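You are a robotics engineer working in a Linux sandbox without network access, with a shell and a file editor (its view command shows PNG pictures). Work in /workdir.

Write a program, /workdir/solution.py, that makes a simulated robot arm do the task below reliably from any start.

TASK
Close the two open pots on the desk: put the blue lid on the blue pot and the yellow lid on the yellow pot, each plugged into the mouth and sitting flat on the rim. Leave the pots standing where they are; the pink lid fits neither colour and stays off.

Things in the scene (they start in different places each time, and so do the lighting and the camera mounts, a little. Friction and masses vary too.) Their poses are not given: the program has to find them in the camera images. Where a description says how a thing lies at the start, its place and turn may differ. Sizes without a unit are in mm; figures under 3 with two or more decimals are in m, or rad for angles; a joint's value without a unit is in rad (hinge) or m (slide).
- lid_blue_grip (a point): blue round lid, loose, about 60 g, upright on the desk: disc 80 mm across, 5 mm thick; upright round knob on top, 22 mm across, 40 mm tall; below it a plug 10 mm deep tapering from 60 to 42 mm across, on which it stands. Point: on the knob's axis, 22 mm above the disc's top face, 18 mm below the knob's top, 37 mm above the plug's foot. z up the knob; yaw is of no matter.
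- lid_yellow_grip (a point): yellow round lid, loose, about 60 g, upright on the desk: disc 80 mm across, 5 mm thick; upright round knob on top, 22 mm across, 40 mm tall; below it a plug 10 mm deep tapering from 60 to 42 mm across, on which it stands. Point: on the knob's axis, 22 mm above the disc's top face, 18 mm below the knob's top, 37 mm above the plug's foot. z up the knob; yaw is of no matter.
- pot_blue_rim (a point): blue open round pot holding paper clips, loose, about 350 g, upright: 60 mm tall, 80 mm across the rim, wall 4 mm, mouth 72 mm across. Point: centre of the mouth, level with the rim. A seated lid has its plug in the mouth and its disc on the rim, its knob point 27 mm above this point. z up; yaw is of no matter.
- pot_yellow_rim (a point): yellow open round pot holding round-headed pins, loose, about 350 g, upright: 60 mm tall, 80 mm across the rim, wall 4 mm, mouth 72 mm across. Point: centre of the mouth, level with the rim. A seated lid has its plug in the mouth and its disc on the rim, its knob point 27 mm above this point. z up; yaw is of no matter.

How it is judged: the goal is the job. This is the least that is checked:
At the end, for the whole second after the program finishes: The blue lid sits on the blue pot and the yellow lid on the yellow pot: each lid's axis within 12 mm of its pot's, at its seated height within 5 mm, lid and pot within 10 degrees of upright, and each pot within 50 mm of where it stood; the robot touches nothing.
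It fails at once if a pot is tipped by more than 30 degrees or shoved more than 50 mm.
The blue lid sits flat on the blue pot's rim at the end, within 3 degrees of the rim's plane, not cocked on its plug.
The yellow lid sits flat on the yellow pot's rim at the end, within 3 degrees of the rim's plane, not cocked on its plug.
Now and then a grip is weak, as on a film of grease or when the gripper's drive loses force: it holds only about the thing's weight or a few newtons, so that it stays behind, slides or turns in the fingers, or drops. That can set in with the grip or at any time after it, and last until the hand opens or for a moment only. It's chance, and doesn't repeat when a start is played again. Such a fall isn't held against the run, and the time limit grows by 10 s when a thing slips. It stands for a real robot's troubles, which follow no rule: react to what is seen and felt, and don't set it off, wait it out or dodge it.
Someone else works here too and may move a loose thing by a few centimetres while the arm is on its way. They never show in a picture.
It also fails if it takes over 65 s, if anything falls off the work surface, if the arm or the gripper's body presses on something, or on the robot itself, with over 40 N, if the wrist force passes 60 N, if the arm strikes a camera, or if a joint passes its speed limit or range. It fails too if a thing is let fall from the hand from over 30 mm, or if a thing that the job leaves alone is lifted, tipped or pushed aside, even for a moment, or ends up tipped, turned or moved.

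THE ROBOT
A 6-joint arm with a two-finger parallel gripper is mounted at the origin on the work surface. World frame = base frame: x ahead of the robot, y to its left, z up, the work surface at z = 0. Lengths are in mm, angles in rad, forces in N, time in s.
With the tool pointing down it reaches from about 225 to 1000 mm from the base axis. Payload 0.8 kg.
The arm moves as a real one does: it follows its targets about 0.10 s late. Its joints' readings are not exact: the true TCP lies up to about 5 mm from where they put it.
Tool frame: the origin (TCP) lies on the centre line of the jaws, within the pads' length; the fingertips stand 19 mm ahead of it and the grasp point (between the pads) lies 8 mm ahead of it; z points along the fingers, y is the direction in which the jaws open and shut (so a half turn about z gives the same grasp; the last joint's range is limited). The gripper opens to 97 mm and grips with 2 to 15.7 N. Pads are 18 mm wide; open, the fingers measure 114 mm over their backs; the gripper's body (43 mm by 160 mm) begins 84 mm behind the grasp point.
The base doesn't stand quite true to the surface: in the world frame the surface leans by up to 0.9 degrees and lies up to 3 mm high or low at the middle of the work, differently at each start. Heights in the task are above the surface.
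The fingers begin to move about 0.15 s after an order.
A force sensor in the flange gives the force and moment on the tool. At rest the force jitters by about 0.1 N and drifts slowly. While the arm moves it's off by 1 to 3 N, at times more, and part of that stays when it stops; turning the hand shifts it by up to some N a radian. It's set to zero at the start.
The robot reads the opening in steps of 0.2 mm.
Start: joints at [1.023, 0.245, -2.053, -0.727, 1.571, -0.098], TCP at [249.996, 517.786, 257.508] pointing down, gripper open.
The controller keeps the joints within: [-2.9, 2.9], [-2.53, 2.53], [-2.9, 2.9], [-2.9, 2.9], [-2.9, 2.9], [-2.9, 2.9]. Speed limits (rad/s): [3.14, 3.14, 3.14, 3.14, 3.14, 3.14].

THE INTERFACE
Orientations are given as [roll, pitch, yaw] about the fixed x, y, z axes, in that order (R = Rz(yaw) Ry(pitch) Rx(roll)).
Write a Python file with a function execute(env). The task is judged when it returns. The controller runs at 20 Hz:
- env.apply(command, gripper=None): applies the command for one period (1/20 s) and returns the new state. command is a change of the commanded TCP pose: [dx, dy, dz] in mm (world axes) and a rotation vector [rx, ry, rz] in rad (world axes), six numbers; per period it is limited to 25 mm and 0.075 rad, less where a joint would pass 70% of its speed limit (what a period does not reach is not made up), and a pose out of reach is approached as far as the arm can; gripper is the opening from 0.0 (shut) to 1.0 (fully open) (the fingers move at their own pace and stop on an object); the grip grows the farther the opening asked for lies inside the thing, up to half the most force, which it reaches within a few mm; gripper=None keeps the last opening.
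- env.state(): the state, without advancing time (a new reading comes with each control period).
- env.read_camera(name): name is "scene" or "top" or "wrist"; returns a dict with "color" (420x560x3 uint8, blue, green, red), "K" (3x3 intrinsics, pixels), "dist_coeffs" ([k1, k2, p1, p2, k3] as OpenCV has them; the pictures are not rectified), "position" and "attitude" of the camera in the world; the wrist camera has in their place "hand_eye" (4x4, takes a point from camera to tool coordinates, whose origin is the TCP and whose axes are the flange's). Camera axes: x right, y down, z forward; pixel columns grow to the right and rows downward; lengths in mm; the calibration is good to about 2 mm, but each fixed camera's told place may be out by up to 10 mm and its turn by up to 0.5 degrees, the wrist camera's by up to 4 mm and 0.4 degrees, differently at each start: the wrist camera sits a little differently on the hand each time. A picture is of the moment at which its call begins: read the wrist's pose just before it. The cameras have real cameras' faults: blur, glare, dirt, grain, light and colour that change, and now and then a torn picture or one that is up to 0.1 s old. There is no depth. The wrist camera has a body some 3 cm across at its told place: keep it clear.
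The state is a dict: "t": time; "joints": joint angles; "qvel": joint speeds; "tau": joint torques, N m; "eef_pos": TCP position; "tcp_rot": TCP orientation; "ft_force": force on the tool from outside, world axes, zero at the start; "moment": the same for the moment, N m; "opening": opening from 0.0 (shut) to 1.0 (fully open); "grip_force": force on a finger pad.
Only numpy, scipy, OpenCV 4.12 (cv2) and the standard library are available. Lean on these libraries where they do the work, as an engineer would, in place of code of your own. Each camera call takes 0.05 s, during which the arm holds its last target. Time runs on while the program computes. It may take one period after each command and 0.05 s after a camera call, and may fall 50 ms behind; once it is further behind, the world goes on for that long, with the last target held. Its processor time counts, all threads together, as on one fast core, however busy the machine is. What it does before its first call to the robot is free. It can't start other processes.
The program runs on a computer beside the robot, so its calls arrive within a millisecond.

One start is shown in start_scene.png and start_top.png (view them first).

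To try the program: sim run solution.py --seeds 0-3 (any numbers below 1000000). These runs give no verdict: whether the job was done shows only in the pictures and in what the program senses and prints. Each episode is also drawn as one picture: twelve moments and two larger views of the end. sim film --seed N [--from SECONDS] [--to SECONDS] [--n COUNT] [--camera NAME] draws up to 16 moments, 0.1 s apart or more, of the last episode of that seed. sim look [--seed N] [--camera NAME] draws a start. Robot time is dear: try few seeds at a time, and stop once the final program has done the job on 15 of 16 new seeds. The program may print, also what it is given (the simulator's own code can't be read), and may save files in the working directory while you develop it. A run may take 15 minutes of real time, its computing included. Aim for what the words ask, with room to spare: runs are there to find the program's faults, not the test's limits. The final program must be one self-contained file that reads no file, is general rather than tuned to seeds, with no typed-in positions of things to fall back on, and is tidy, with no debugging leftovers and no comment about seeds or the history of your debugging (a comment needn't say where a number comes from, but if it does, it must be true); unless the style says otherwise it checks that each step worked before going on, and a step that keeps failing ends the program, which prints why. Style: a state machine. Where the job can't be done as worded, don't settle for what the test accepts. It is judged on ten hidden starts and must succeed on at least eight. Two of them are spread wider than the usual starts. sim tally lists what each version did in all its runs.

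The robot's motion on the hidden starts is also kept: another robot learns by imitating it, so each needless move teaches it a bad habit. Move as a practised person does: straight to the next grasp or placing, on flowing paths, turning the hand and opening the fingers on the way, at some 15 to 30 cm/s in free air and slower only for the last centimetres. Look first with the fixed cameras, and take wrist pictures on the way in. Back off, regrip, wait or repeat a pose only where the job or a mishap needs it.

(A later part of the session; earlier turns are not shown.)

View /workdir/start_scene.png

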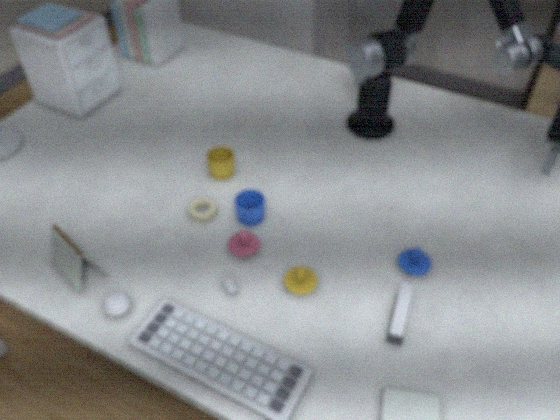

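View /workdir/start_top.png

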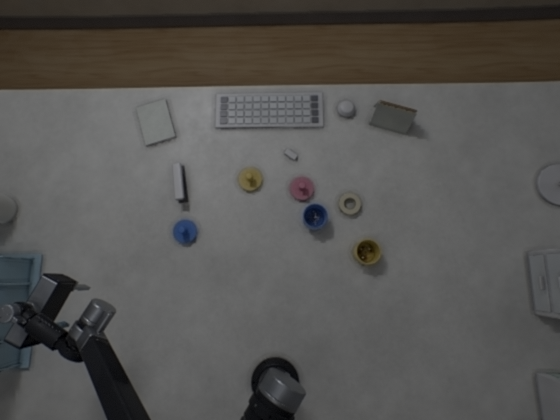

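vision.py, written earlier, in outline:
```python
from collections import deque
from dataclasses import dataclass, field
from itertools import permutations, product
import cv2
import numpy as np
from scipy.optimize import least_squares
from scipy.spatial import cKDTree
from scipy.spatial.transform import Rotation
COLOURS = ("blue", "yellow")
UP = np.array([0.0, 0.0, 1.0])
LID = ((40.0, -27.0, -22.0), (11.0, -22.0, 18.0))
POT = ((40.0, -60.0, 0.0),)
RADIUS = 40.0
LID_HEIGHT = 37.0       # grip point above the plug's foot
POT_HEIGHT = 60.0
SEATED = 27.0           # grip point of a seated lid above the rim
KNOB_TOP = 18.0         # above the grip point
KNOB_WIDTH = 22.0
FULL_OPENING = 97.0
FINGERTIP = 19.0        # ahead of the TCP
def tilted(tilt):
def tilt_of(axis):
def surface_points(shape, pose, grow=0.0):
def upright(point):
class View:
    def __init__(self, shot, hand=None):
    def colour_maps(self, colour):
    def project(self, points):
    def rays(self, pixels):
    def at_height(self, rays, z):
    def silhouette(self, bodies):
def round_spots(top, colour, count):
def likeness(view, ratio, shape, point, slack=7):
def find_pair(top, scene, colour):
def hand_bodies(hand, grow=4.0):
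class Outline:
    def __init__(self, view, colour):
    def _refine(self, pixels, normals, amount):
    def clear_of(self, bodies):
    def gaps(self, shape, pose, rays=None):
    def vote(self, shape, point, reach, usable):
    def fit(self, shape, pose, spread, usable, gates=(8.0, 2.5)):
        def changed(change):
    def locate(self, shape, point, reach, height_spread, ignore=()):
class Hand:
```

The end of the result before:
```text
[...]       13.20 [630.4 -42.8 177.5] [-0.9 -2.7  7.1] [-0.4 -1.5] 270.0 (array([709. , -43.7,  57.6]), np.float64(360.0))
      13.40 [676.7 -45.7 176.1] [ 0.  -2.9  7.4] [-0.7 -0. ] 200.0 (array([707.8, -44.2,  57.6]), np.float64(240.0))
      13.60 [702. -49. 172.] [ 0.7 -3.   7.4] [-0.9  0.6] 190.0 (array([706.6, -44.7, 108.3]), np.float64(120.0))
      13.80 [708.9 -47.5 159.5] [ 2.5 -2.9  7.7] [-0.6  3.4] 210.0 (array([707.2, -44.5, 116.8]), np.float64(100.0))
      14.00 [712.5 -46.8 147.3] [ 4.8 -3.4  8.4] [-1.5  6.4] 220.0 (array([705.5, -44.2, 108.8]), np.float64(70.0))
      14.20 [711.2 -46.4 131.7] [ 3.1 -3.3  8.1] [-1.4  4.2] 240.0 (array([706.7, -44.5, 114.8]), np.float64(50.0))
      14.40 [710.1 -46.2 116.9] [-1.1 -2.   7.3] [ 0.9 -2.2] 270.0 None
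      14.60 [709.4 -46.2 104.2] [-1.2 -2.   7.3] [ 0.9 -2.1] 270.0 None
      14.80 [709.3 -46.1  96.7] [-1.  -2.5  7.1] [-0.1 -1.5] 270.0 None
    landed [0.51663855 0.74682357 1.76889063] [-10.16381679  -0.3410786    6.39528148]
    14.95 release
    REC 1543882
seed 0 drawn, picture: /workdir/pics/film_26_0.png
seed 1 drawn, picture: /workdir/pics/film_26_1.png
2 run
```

View /workdir/pics/film_26_1.png

```bash
cd /workdir; cat > show.py <<'E'
import sys,pickle
from vision import *
log,shots=pickle.load(open(f'd/r{sys.argv[1]}.pkl','rb'))
t0,t1=float(sys.argv[2]),float(sys.argv[3]); col=sys.argv[4]; k=int(sys.argv[5]) if len(sys.argv)>5 else 1
ims=[]
for n,st,sh in shots:
    if n=='wrist' and t0<=st['t']<=t1:
        v=View(sh,Hand.of(st)); o=Outline(v,col); im=sh['color'].copy()
        cv2.drawContours(im,cv2.findContours(o.hidden,cv2.RETR_LIST,1)[0],-1,(0,255,0),1)
        for u,w in o.pixels: im[int(round(w)),int(round(u))]=(0,0,255)
        cv2.putText(im,'%.2f'%st['t'],(10,25),0,.7,(0,0,255),2); ims.append(im)
ims=ims[::k][:16]
while len(ims)%4: ims.append(ims[0]*0)
cv2.imwrite('d/a.png',np.vstack([np.hstack(ims[i:i+4]) for i in range(0,len(ims),4)]))
E
python3 show.py 1543882 5.7 8.9 blue
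cat > lg.py <<'E'
import sys,pickle,numpy as np
np.set_printoptions(precision=1,suppress=True,linewidth=200)
log,shots=pickle.load(open(f'd/r{sys.argv[1]}.pkl','rb'))
t0,t1=float(sys.argv[2]),float(sys.argv[3])
c=shots[0][1]['eef_pos'].copy(); pp=c.copy(); pt=0
for cmd,g,st in log:
    c=c+cmd[:3]
    if t0<=st['t']<=t1: print('%.2f'%st['t'],st['eef_pos'],'err',st['eef_pos']-c,'v %3.0f'%(np.linalg.norm(st['eef_pos']-pp)/(st['t']-pt)),'F',st['ft_force'],'op %.1f gf %.1f'%(st['opening']*97,st['grip_force']),np.degrees(st['tcp_rot']))
    pp=st['eef_pos'];pt=st['t']
E
python3 lg.py 1543882 0 8.5
```

View /workdir/d/a.png

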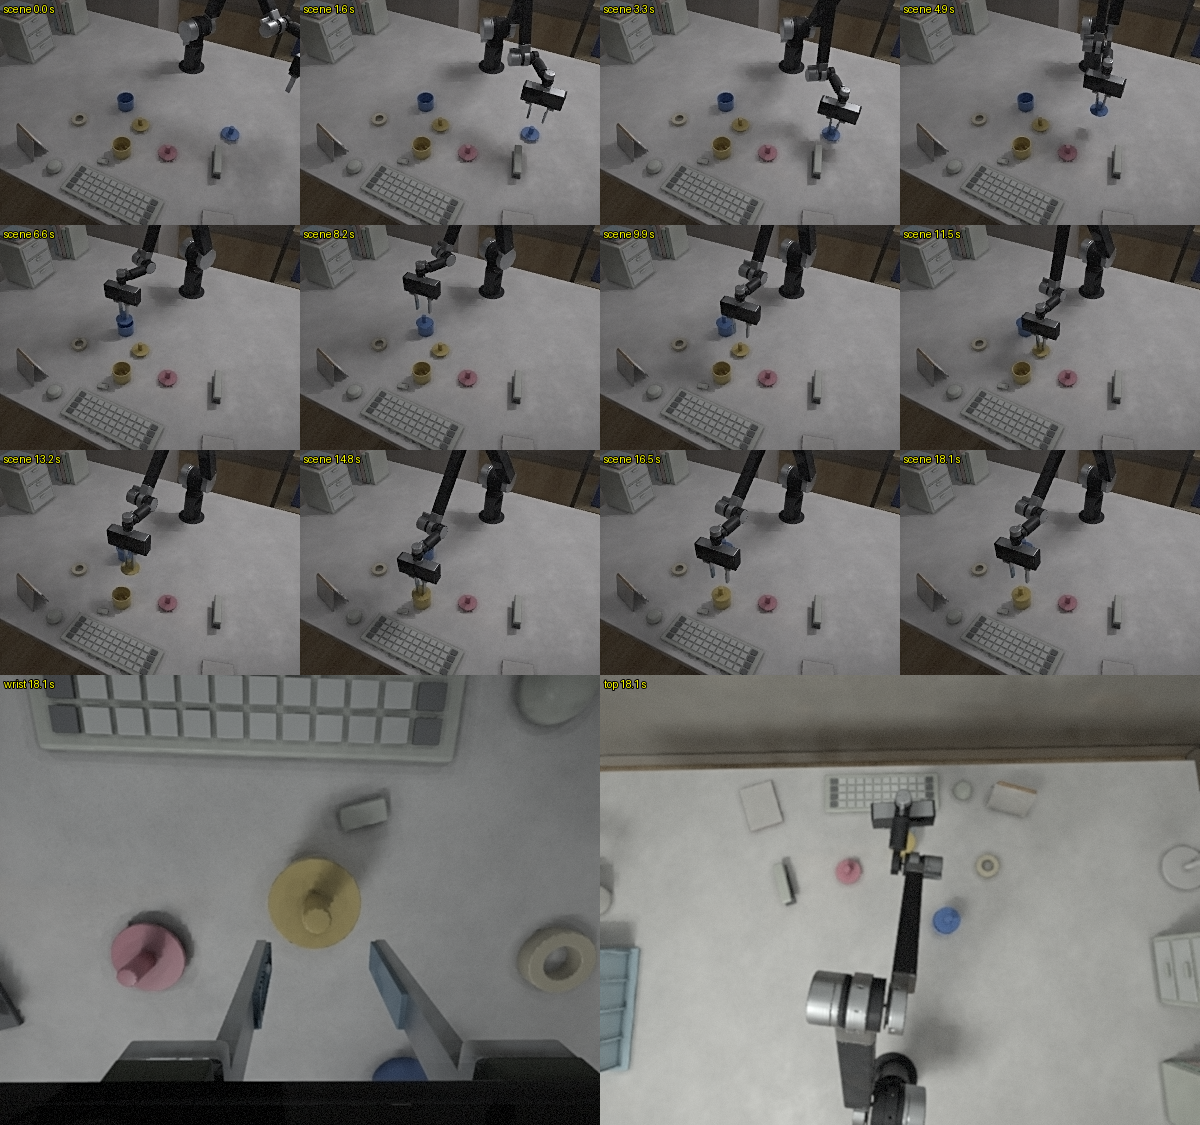

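```text
0.15 [249.7 517.4 256.7] err [-1.   1.1  0.7] v   0 F [ 0.1 -0.   0. ] op 97.1 gf 0.0 [-180.     0.1   64.2]
0.20 [249.8 517.5 256.8] err [-2.9  3.4  2.3] v   4 F [-0.2 -0.2 -0.5] op 97.1 gf 0.0 [-180.     0.1   64.1]
0.25 [251.1 517.6 257.3] err [-4.7  6.8  5. ] v  27 F [-0.1  0.9 -0.5] op 97.1 gf 0.0 [180.   -0.2  63.7]
0.30 [253.2 515.9 256.4] err [-6.5  9.3  7.1] v  58 F [-0.6  1.   0.7] op 93.8 gf 0.0 [180.   -0.3  62.8]
0.35 [256.3 512.3 254.4] err [-8.4 11.2  8.7] v 103 F [-0.8  0.5  0.8] op 87.9 gf 0.0 [180.   -0.4  61.4]
0.40 [260.4 507.5 251.7] err [-10.3  12.9  10.5] v 137 F [-0.5  0.1  1.6] op 81.0 gf 0.0 [180.   -0.4  59.7]
0.45 [265.6 501.9 248.7] err [-12.1  14.9  12.6] v 165 F [-1.6  0.4  0.9] op 73.7 gf 0.0 [180.   -0.5  57.6]
0.50 [271.9 495.3 244.6] err [-12.9  15.9  13.8] v 198 F [-1.6  1.4  1.4] op 66.2 gf 0.0 [-180.    -0.5   55.1]
0.55 [278.6 488.  239.7] err [-13.2  16.2  14.1] v 222 F [-0.8  1.7  1.4] op 59.9 gf 0.0 [-180.    -0.5   52.3]
0.60 [285.6 480.4 234.5] err [-13.2  16.1  14. ] v 232 F [-1.5  0.1 -0.1] op 57.4 gf 0.0 [-180.    -0.5   49.5]
0.65 [292.7 472.7 229.2] err [-13.1  16.   13.8] v 234 F [-1.8 -0.3 -1.4] op 56.4 gf 0.0 [-179.9   -0.5   46.7]
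0.70 [299.8 465.1 223.9] err [-13.   16.   13.8] v 233 F [-1.9 -1.  -1.7] op 56.2 gf 0.0 [-179.9   -0.5   43.8]
0.75 [306.9 457.5 218.7] err [-12.9  16.   13.7] v 233 F [-2.2  0.1 -2.6] op 56.0 gf 0.0 [-179.9   -0.5   40.9]
0.85 [318.2 444.6 209.5] err [-16.1  19.   15.1] v 195 F [-5.3 -0.8 -0.3] op 56.0 gf 0.0 [-179.9   -0.3   36.4]
0.90 [326.  437.8 205.5] err [-15.7  20.5  16.5] v 222 F [-3.9  0.3  1. ] op 56.0 gf 0.0 [-179.9   -0.6   34. ]
0.95 [334.8 428.2 199.2] err [-14.4  19.5  15.8] v 289 F [-3.5 -0.9  0.1] op 56.0 gf 0.0 [-179.8   -0.6   30.6]
1.05 [347.5 412.2 187.9] err [-16.   20.   14.7] v 233 F [-7.  -0.8  0.9] op 56.0 gf 0.0 [-179.9   -0.3   25.2]
1.10 [355.5 404.8 183.8] err [-17.1  23.3  17.3] v 234 F [-7.1 -0.2  0.5] op 56.0 gf 0.0 [-179.8   -0.5   22.7]
1.15 [365.1 394.2 177.5] err [-15.2  22.2  16.6] v 312 F [-7.  -1.9 -2.2] op 56.0 gf 0.0 [-179.8   -0.6   19.3]
1.25 [378.6 376.  165.2] err [-15.9  20.4  14.6] v 257 F [-7.1 -0.3  0.2] op 56.0 gf 0.0 [-179.9   -0.3   13.9]
1.30 [386.5 368.1 161. ] err [-13.7  19.1  15.3] v 239 F [-7.1 -0.5  2.9] op 56.0 gf 0.0 [-179.8   -0.5   11.5]
1.35 [394.7 359.  155.1] err [-9.8 14.9 14.5] v 272 F [-6.5 -1.2  0.7] op 56.0 gf 0.0 [-179.8   -0.5    8.5]
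1.45 [403.9 347.1 144.8] err [-6.1  8.8 14.4] v 182 F [-6.2  0.2 -0.6] op 56.0 gf 0.0 [-179.9   -0.3    4.9]
1.50 [407.8 344.2 140.6] err [-3.3  6.6 15.6] v 128 F [-7.1 -0.8  0.4] op 56.0 gf 0.0 [-179.7   -0.5    3.6]
1.55 [410.6 341.5 134.5] err [-0.4  3.8 15. ] v 145 F [-6.9 -0.1  0.4] op 56.0 gf 0.0 [-179.7   -0.5    2.7]
1.65 [411.5 339.3 123.1] err [ 0.8  1.1 16.6] v 116 F [-8.1  0.2  0. ] op 56.0 gf 0.0 [-179.9   -0.2    2. ]
1.70 [412.4 339.9 118. ] err [ 1.9  1.3 18. ] v 104 F [-7.9 -1.1  0.7] op 56.0 gf 0.0 [-179.7   -0.5    1.9]
1.75 [412.5 339.9 110.3] err [ 2.1  1.  16.8] v 155 F [-7.8 -0.2 -0.4] op 56.0 gf 0.0 [-179.7   -0.5    1.8]
1.85 [411.3 339.2  96.5] err [ 1.4 -0.3 14.7] v 138 F [-7.3 -0.1  1.4] op 56.0 gf 0.0 [-179.9   -0.1    1.8]
1.90 [412.1 339.7  91.6] err [ 2.3 -0.1 15. ] v 101 F [-6.6 -0.3  1.7] op 56.0 gf 0.0 [-179.8   -0.3    1.7]
1.95 [412.2 339.8  84.9] err [ 2.6 -0.3 13. ] v 134 F [-6.2  0.4 -0.4] op 56.0 gf 0.0 [-179.8   -0.3    1.7]
2.05 [411.3 339.1  74. ] err [ 2.  -1.3 10.4] v 109 F [-7.6 -0.4  0. ] op 56.0 gf 0.0 [-180.    -0.1    1.6]
2.10 [411.8 339.5  70.5] err [ 2.7 -1.1 10.4] v  72 F [-7.1 -0.3  0.6] op 56.0 gf 0.0 [-179.9   -0.3    1.6]
2.15 [411.7 339.8  65.8] err [ 2.7 -1.   9.2] v  95 F [-7.2  0.8 -0.3] op 56.0 gf 0.0 [-179.9   -0.3    1.6]
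2.25 [410.2 339.9  57.9] err [ 1.6 -1.1  7. ] v  80 F [-6.5  0.1 -0.2] op 56.0 gf 0.0 [180.   -0.1   1.7]
2.30 [410.1 340.5  55.4] err [ 1.6 -0.6  6.6] v  51 F [-6.7  0.2  0.6] op 56.0 gf 0.0 [-180.    -0.2    1.7]
2.35 [409.8 340.8  52.3] err [ 1.4 -0.2  5.1] v  63 F [-6.9 -0.   0.2] op 56.0 gf 0.0 [-180.    -0.2    1.7]
2.45 [408.8 341.   47.9] err [ 0.5 -0.2  2.3] v  45 F [-7.4 -0.5  0.1] op 56.0 gf 0.0 [180.   -0.1   1.8]
2.50 [408.7 341.2  47.1] err [0.5 0.  1.6] v  17 F [-7.4 -0.1  0.1] op 56.0 gf 0.0 [180.   -0.1   1.8]
2.55 [408.6 341.4  46.4] err [0.3 0.2 1. ] v  13 F [-7.6 -0.2 -0.1] op 56.0 gf 0.0 [180.   -0.1   1.8]
2.60 [408.5 341.5  46.2] err [0.3 0.3 0.7] v   5 F [-7.5 -0.3 -0.2] op 56.0 gf 0.0 [180.   -0.1   1.8]
2.65 [408.5 341.5  46.3] err [0.3 0.4 0.7] v   2 F [-7.5 -0.1  0.3] op 56.0 gf 0.0 [180.   -0.1   1.8]
2.70 [408.5 341.6  46.3] err [0.2 0.4 0.6] v   1 F [-7.6 -0.2  0.2] op 52.8 gf 0.0 [180.   -0.1   1.8]
2.75 [408.5 341.6  46.3] err [0.2 0.4 0.6] v   0 F [-7.3 -0.3  0. ] op 46.8 gf 0.0 [180.   -0.1   1.8]
2.80 [408.5 341.6  46.3] err [0.2 0.4 0.6] v   0 F [-7.6 -0.2  0. ] op 39.9 gf 0.0 [180.   -0.1   1.8]
2.85 [408.5 341.6  46.3] err [0.2 0.4 0.6] v   0 F [-7.4 -0.1  0.2] op 32.6 gf 0.0 [180.   -0.1   1.8]
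2.90 [408.5 341.6  46.3] err [0.3 0.4 0.6] v   1 F [-7.9 -0.2 -0.1] op 25.3 gf 0.0 [180.   -0.1   1.8]
2.95 [408.5 341.6  46.3] err [0.3 0.4 0.7] v   1 F [-7.8 -0.2  0.4] op 21.9 gf 7.8 [180.   -0.1   1.8]
3.00 [408.5 341.6  46.3] err [0.3 0.4 0.7] v   0 F [-8.1 -0.2  0.6] op 21.9 gf 7.8 [180.   -0.1   1.8]
3.05 [408.5 341.6  46.3] err [0.3 0.4 0.7] v   0 F [-7.8 -0.2  0.5] op 21.9 gf 7.8 [180.   -0.1   1.8]
3.10 [408.5 341.6  46.3] err [0.3 0.4 0.7] v   0 F [-8.  -0.1  0.7] op 21.9 gf 7.8 [180.   -0.1   1.8]
3.15 [408.5 341.6  46.3] err [0.3 0.4 0.7] v   0 F [-7.7 -0.2  0.5] op 21.9 gf 7.8 [180.   -0.1   1.8]
3.20 [408.5 341.6  46.3] err [0.3 0.4 0.7] v   0 F [-7.7  0.   0.5] op 21.9 gf 7.8 [180.   -0.1   1.8]
3.25 [408.5 341.6  46.3] err [0.3 0.4 0.7] v   0 F [-7.6 -0.1  0.4] op 21.9 gf 7.8 [180.   -0.1   1.8]
3.30 [408.5 341.6  46.3] err [0.3 0.4 0.7] v   0 F [-8.1 -0.5  0.6] op 21.9 gf 7.8 [180.   -0.1   1.8]
3.35 [408.5 341.6  46.3] err [0.3 0.4 0.7] v   0 F [-7.9 -0.5  0.7] op 21.9 gf 7.8 [180.   -0.1   1.8]
3.40 [408.5 341.6  46.3] err [0.3 0.4 0.7] v   0 F [-7.8 -0.1  0.8] op 21.9 gf 7.8 [180.   -0.1   1.8]
3.45 [408.5 341.6  46.3] err [0.3 0.4 0.7] v   0 F [-8.   0.1  0.4] op 21.9 gf 7.8 [180.   -0.1   1.8]
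3.50 [408.5 341.6  46.3] err [0.3 0.4 0.7] v   0 F [-7.8  0.   0.4] op 21.9 gf 7.8 [180.   -0.1   1.8]
3.55 [408.5 341.6  46.3] err [ 0.3  0.4 -0.8] v   0 F [-7.6  0.   0.6] op 21.9 gf 7.8 [180.   -0.1   1.8]
3.65 [408.4 341.5  46.3] err [ 0.2  0.4 -7.9] v   1 F [-7.1  0.3  2.1] op 21.9 gf 7.8 [180.   -0.1   1.8]
3.70 [407.2 340.7  47.1] err [ -1.   -0.5 -12.9] v  33 F [-7.4 -0.7 -2.7] op 21.9 gf 7.8 [179.7   0.2   1.8]
3.75 [406.7 340.4  51.3] err [ -1.5  -0.8 -15.7] v  86 F [-5.9 -0.1 -1.7] op 21.9 gf 7.8 [179.7   0.4   1.8]
3.85 [407.5 340.9  64.2] err [ -0.7  -0.3 -21.5] v 129 F [-6.3  0.3 -1.4] op 21.9 gf 7.8 [179.8   0.1   1.8]
3.90 [406.1 339.9  71.3] err [ -2.2  -1.2 -24.4] v 146 F [-8.6 -0.4 -2.7] op 21.9 gf 7.8 [179.6   0.4   1.8]
3.95 [405.4 339.5  82.3] err [ -2.9  -1.7 -23.3] v 221 F [-9.2 -0.8 -3.5] op 21.9 gf 7.8 [179.6   0.5   1.8]
4.05 [404.8 339.1 101.8] err [ -3.4  -2.1 -20.5] v 195 F [-6.9  0.6  0.1] op 21.9 gf 7.8 [179.8   0.2   1.8]
4.10 [403.7 338.3 108.8] err [ -4.8  -0.9 -19.6] v 143 F [-8.  -0.3 -1.9] op 21.9 gf 7.8 [179.6   0.5   1.8]
4.15 [403.4 338.2 117.9] err [ -5.4   2.7 -15.3] v 182 F [-6.9 -0.7  0.4] op 21.9 gf 7.8 [179.6   0.5   1.8]
4.25 [403.9 336.7 130.9] err [-6.1 14.7 -7.5] v 131 F [-8.5  0.  -0.8] op 21.9 gf 7.8 [179.8   0.1   2.1]
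4.30 [406.7 332.5 135.1] err [-4.2 20.1 -3.7] v 133 F [-6.5  0.9 -0.6] op 21.9 gf 7.8 [180.   -0.1   2.2]
4.35 [409.9 324.4 138.8] err [-2.1 23.5 -0. ] v 188 F [-6.4  0.4  1. ] op 21.9 gf 7.8 [-179.9   -0.3    2.2]
4.45 [411.5 305.9 139.8] err [-2.8 28.9  1. ] v 186 F [-8.4  1.2  0.1] op 21.9 gf 7.8 [180.   -0.1   2.1]
4.50 [413.2 293.9 139.7] err [-2.6 33.4  0.9] v 241 F [-7.1  1.8  1. ] op 21.9 gf 7.8 [180.   -0.1   2.2]
4.55 [414.7 277.6 139.3] err [-2.4 30.5  0.5] v 328 F [-4.8  0.1  1. ] op 21.9 gf 7.8 [179.9  -0.1   2.2]
4.65 [416.1 251.8 138.8] err [-3.2 28.6  0.1] v 259 F [-6.9  0.1 -0.3] op 21.9 gf 7.8 [179.9   0.1   1.9]
4.70 [418.2 239.4 139.1] err [-2.7 32.6  0.4] v 251 F [-6.1 -0.7 -1.7] op 21.9 gf 7.8 [179.9  -0.    2.1]
4.75 [420.1 223.3 139.2] err [-2.2 29.9  0.4] v 325 F [-6.4 -0.3  0.7] op 21.9 gf 7.8 [179.9  -0.    2.1]
4.85 [421.7 197.9 138.9] err [-2.8 28.5  0.2] v 254 F [-7.2  1.  -0.1] op 21.9 gf 7.8 [179.9   0.1   1.9]
4.90 [423.5 185.5 139.2] err [-2.6 32.4  0.4] v 252 F [-7.6  1.3 -0.5] op 21.9 gf 7.8 [179.9  -0.    2.1]
4.95 [425.3 169.3 139.2] err [-2.1 29.7  0.4] v 324 F [-8.5 -1.8 -1.1] op 21.9 gf 7.8 [179.9  -0.    2.1]
5.05 [427.1 144.2 139. ] err [-2.5 28.5  0.2] v 252 F [-9.3  0.9 -0.7] op 21.9 gf 7.8 [179.9   0.1   1.9]
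5.10 [428.7 131.6 139.1] err [-2.5 32.3  0.4] v 254 F [-7.   1.7 -0.6] op 21.9 gf 7.8 [179.9   0.    2.1]
5.15 [430.5 115.5 139.2] err [-2.  29.6  0.4] v 324 F [-7.3 -1.3  0.2] op 21.9 gf 7.8 [179.9   0.    2.1]
5.25 [432.5  90.4 139.1] err [-2.2 28.5  0.3] v 252 F [-7.9  2.  -2.2] op 21.9 gf 7.8 [179.9   0.    1.9]
5.30 [433.9  77.8 139.1] err [-2.4 32.3  0.3] v 254 F [-8.1 -0.1  0.2] op 21.9 gf 7.8 [179.9   0.    2.1]
5.35 [435.6  61.7 139.2] err [-2.  29.6  0.4] v 324 F [-7.7 -2.5 -0.3] op 21.9 gf 7.8 [179.9   0.    2.1]
5.45 [437.9  36.6 139.2] err [-1.9 28.4  0.4] v 252 F [-7.1  1.  -1. ] op 21.9 gf 7.8 [179.9   0.    1.9]
5.50 [438.8  24.1 139.2] err [-2.6 32.3  0.4] v 252 F [-7.5 -0.3 -0.4] op 21.9 gf 7.8 [179.9   0.    2.1]
5.55 [439.4   8.1 139.2] err [-3.3 29.8  0.4] v 320 F [-5.8 -0.9  0.4] op 21.9 gf 7.8 [179.9   0.    2.1]
5.65 [439.5 -16.6 139.3] err [-5.6 29.   0.7] v 246 F [-6.7  1.5 -2. ] op 21.9 gf 7.8 [179.9   0.    1.9]
5.70 [440.3 -28.9 139.8] err [-6.5 33.1  1.4] v 248 F [-8.5  0.1 -1.5] op 21.9 gf 7.8 [180.   -0.    2.1]
5.75 [442.3 -44.9 140.5] err [-5.9 30.5  2.3] v 322 F [-7.   2.  -1.3] op 21.9 gf 7.8 [179.9  -0.1   2.1]
5.85 [445.7 -70.  141. ] err [-5.1 29.2  3.3] v 254 F [-7.5  0.8 -0.6] op 21.9 gf 7.8 [179.9  -0.2   1.9]
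5.90 [446.6 -82.3 140.6] err [-5.9 32.5  3.4] v 245 F [-8.9  1.5 -0.9] op 21.9 gf 7.8 [179.9  -0.2   2.1]
5.95 [448.4 -97.8 140.2] err [-5.4 28.7  3.4] v 313 F [-9.  -0.2 -1.6] op 21.9 gf 7.8 [179.9  -0.2   2. ]
6.05 [ 451.6 -121.3  139.6] err [-4.4 26.1  3.5] v 237 F [-6.5 -0.2  0.7] op 21.9 gf 7.8 [179.9  -0.2   1.8]
6.10 [ 452.2 -131.8  139.1] err [-4.6 24.1  3.3] v 212 F [-8.1  0.6 -0.8] op 21.9 gf 7.8 [179.9  -0.2   2. ]
6.15 [ 453.5 -143.7  138.8] err [-3.9 19.   3.6] v 238 F [-6.9 -0.4 -0.5] op 21.9 gf 7.8 [179.9  -0.2   1.9]
6.25 [ 455.7 -158.8  138. ] err [-2.5 12.4  5.6] v 153 F [-7.4  0.8  0.4] op 21.9 gf 7.8 [179.8  -0.2   1.8]
6.30 [ 456.1 -163.7  136.6] err [-2.2 10.1  6.2] v 104 F [-7.  -0.2 -0.7] op 21.9 gf 7.8 [179.9  -0.2   1.9]
6.35 [ 456.5 -168.4  134.1] err [-2.   6.9  6.3] v 106 F [-8.2 -1.  -1.2] op 21.9 gf 7.8 [179.9  -0.    1.9]
6.45 [ 457.4 -173.4  129.2] err [-1.1  2.5  7.9] v  71 F [-7.  -0.4 -0.6] op 21.9 gf 7.8 [-180.    -0.     1.8]
6.50 [ 458.3 -174.5  126.6] err [-0.2  1.4  8.8] v  58 F [-6.9 -1.2 -0.1] op 21.9 gf 7.8 [179.9  -0.2   1.8]
6.55 [ 459.2 -175.2  122.9] err [0.7 0.7 8.6] v  78 F [-7.3  0.8  0.3] op 21.9 gf 7.8 [179.9  -0.2   1.8]
6.65 [ 460.  -175.8  116. ] err [1.5 0.1 8.5] v  70 F [-7.6 -0.4 -0.3] op 21.9 gf 7.8 [180.   -0.1   1.8]
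6.70 [ 461.2 -176.4  113.6] err [ 2.7 -0.5  9. ] v  55 F [-8.6 -2.   0.7] op 21.9 gf 7.8 [179.8  -0.4   1.9]
6.75 [ 461.9 -176.8  110. ] err [ 3.4 -0.9  8.1] v  73 F [-6.8 -0.8  0.1] op 21.9 gf 7.8 [179.8  -0.4   1.9]
6.85 [ 460.6 -176.1  103.4] err [ 2.1 -0.2  5.8] v  68 F [-7.6  0.3 -1.2] op 21.9 gf 7.8 [179.9  -0.2   1.9]
6.90 [ 460.4 -176.   101.4] err [ 1.9 -0.1  5.5] v  41 F [-7.2 -0.6 -0.6] op 21.9 gf 7.8 [179.9  -0.2   1.9]
6.95 [ 460.1 -175.8   98.9] err [1.6 0.1 4.4] v  49 F [-8.1 -0.   0.1] op 21.9 gf 7.8 [179.9  -0.2   1.9]
7.05 [ 459.8 -175.8   95.9] err [1.3 0.1 3.9] v  30 F [-7.8  0.2  6. ] op 21.9 gf 7.9 [179.9  -0.2   1.8]
7.10 [ 460.6 -176.3   95.8] err [ 2.1 -0.5  5. ] v  20 F [-9.9  0.8 12.6] op 21.9 gf 7.8 [179.8  -0.5   1.8]
7.15 [ 461.3 -176.6   95.4] err [ 0.6 -0.3 -0.4] v  16 F [-9.7  1.2 16.1] op 21.9 gf 7.9 [179.7  -0.6   1.8]
7.20 [ 461.2 -176.6   95.4] err [ 0.6 -0.3 -0.5] v   1 F [-6.8 -0.8 15.7] op 21.9 gf 7.9 [179.8  -0.6   1.8]
7.25 [ 461.3 -176.6   95.4] err [ 0.6 -0.3 -0.5] v   0 F [-6.7 -0.8 14.8] op 21.9 gf 7.9 [179.8  -0.5   1.8]
7.30 [ 459.4 -175.7   93.8] err [-1.2  0.6 -2.1] v  52 F [-7.4 -1.  -0.4] op 25.1 gf 0.0 [-179.9    0.     1.8]
7.35 [ 459.3 -175.6   93.6] err [-1.4  0.7 -2.2] v   5 F [-7.4 -1.1  0.7] op 31.1 gf 0.0 [-179.9    0.1    1.8]
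7.40 [ 459.1 -175.5   93.5] err [-1.5  0.8 -2.4] v   5 F [-7.1 -1.   0.5] op 38.0 gf 0.0 [-179.8    0.1    1.8]
7.45 [ 459.  -175.4   93.3] err [-1.7  0.9 -2.5] v   4 F [-7.4 -0.7  0.4] op 45.3 gf 0.0 [-179.8    0.2    1.8]
7.50 [ 458.9 -175.4   93.3] err [-1.8  0.9 -2.6] v   3 F [-7.7 -0.5  0.6] op 51.8 gf 0.0 [-179.8    0.2    1.8]
7.55 [ 458.8 -175.4   93.3] err [-1.8  1.  -2.5] v   2 F [-7.8 -0.8  0.2] op 54.5 gf 0.0 [-179.8    0.2    1.8]
7.60 [ 458.9 -175.4   93.7] err [-1.7  0.9 -2.1] v   8 F [-7.3 -0.4  0. ] op 55.5 gf 0.0 [-179.8    0.2    1.8]
7.65 [ 459.  -175.5   94.2] err [-1.7  0.9 -2.9] v  10 F [-7.1 -1.1  0. ] op 55.8 gf 0.0 [-179.8    0.1    1.8]
7.75 [ 458.8 -175.4   95.9] err [-1.8  0.9 -7.6] v  17 F [-6.9 -1.5  0.6] op 56.0 gf 0.0 [-179.8    0.1    1.8]
7.80 [ 458.1 -175.    98. ] err [ -2.5   1.3 -10.7] v  44 F [-8.  -0.8  0.1] op 56.0 gf 0.0 [-179.8    0.3    1.8]
7.85 [ 458.3 -175.1  102.7] err [ -2.3   1.2 -12.4] v  95 F [-8.2  0.4 -0.8] op 56.0 gf 0.0 [-179.8    0.3    1.8]
7.95 [ 459.8 -175.9  114.4] err [ -0.8   0.4 -17.4] v 118 F [-5.7 -0.8  0.5] op 56.0 gf 0.0 [-179.9   -0.     1.8]
8.00 [ 458.8 -175.4  120.6] err [ -1.8   0.9 -20.2] v 127 F [-8.2  0.2 -1.1] op 56.0 gf 0.0 [-179.8    0.3    1.8]
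8.05 [ 458.9 -175.4  130.8] err [ -1.7   0.9 -18.1] v 203 F [-8.7  1.  -1.7] op 56.0 gf 0.0 [-179.8    0.2    1.8]
8.15 [ 460.8 -176.4  149.1] err [  0.2  -0.1 -12. ] v 184 F [-6.6 -1.2  0.7] op 56.0 gf 0.0 [179.9  -0.3   1.8]
8.20 [ 460.  -176.   154.6] err [ -0.6   0.4 -10.7] v 111 F [-7.5  1.  -1.6] op 56.0 gf 0.0 [-180.    -0.1    1.8]
8.25 [ 459.9 -175.9  161.1] err [-0.7  0.4 -7. ] v 131 F [-8.7 -0.1 -0. ] op 56.0 gf 0.0 [-180.    -0.1    1.8]
8.35 [ 460.8 -176.4  169.5] err [ 0.1 -0.  -0.5] v  85 F [-7.9 -0.7  0.2] op 56.0 gf 0.0 [179.9  -0.3   1.8]
8.40 [ 460.6 -176.3  170.5] err [-0.1  0.1  0.5] v  20 F [-7.2 -0.3  0.1] op 56.0 gf 0.0 [179.9  -0.2   1.8]
8.45 [ 460.4 -176.2  170.8] err [-0.2  0.1  0.8] v   6 F [-7.3 -0.2 -0.7] op 56.0 gf 0.0 [180.   -0.2   1.8]
```

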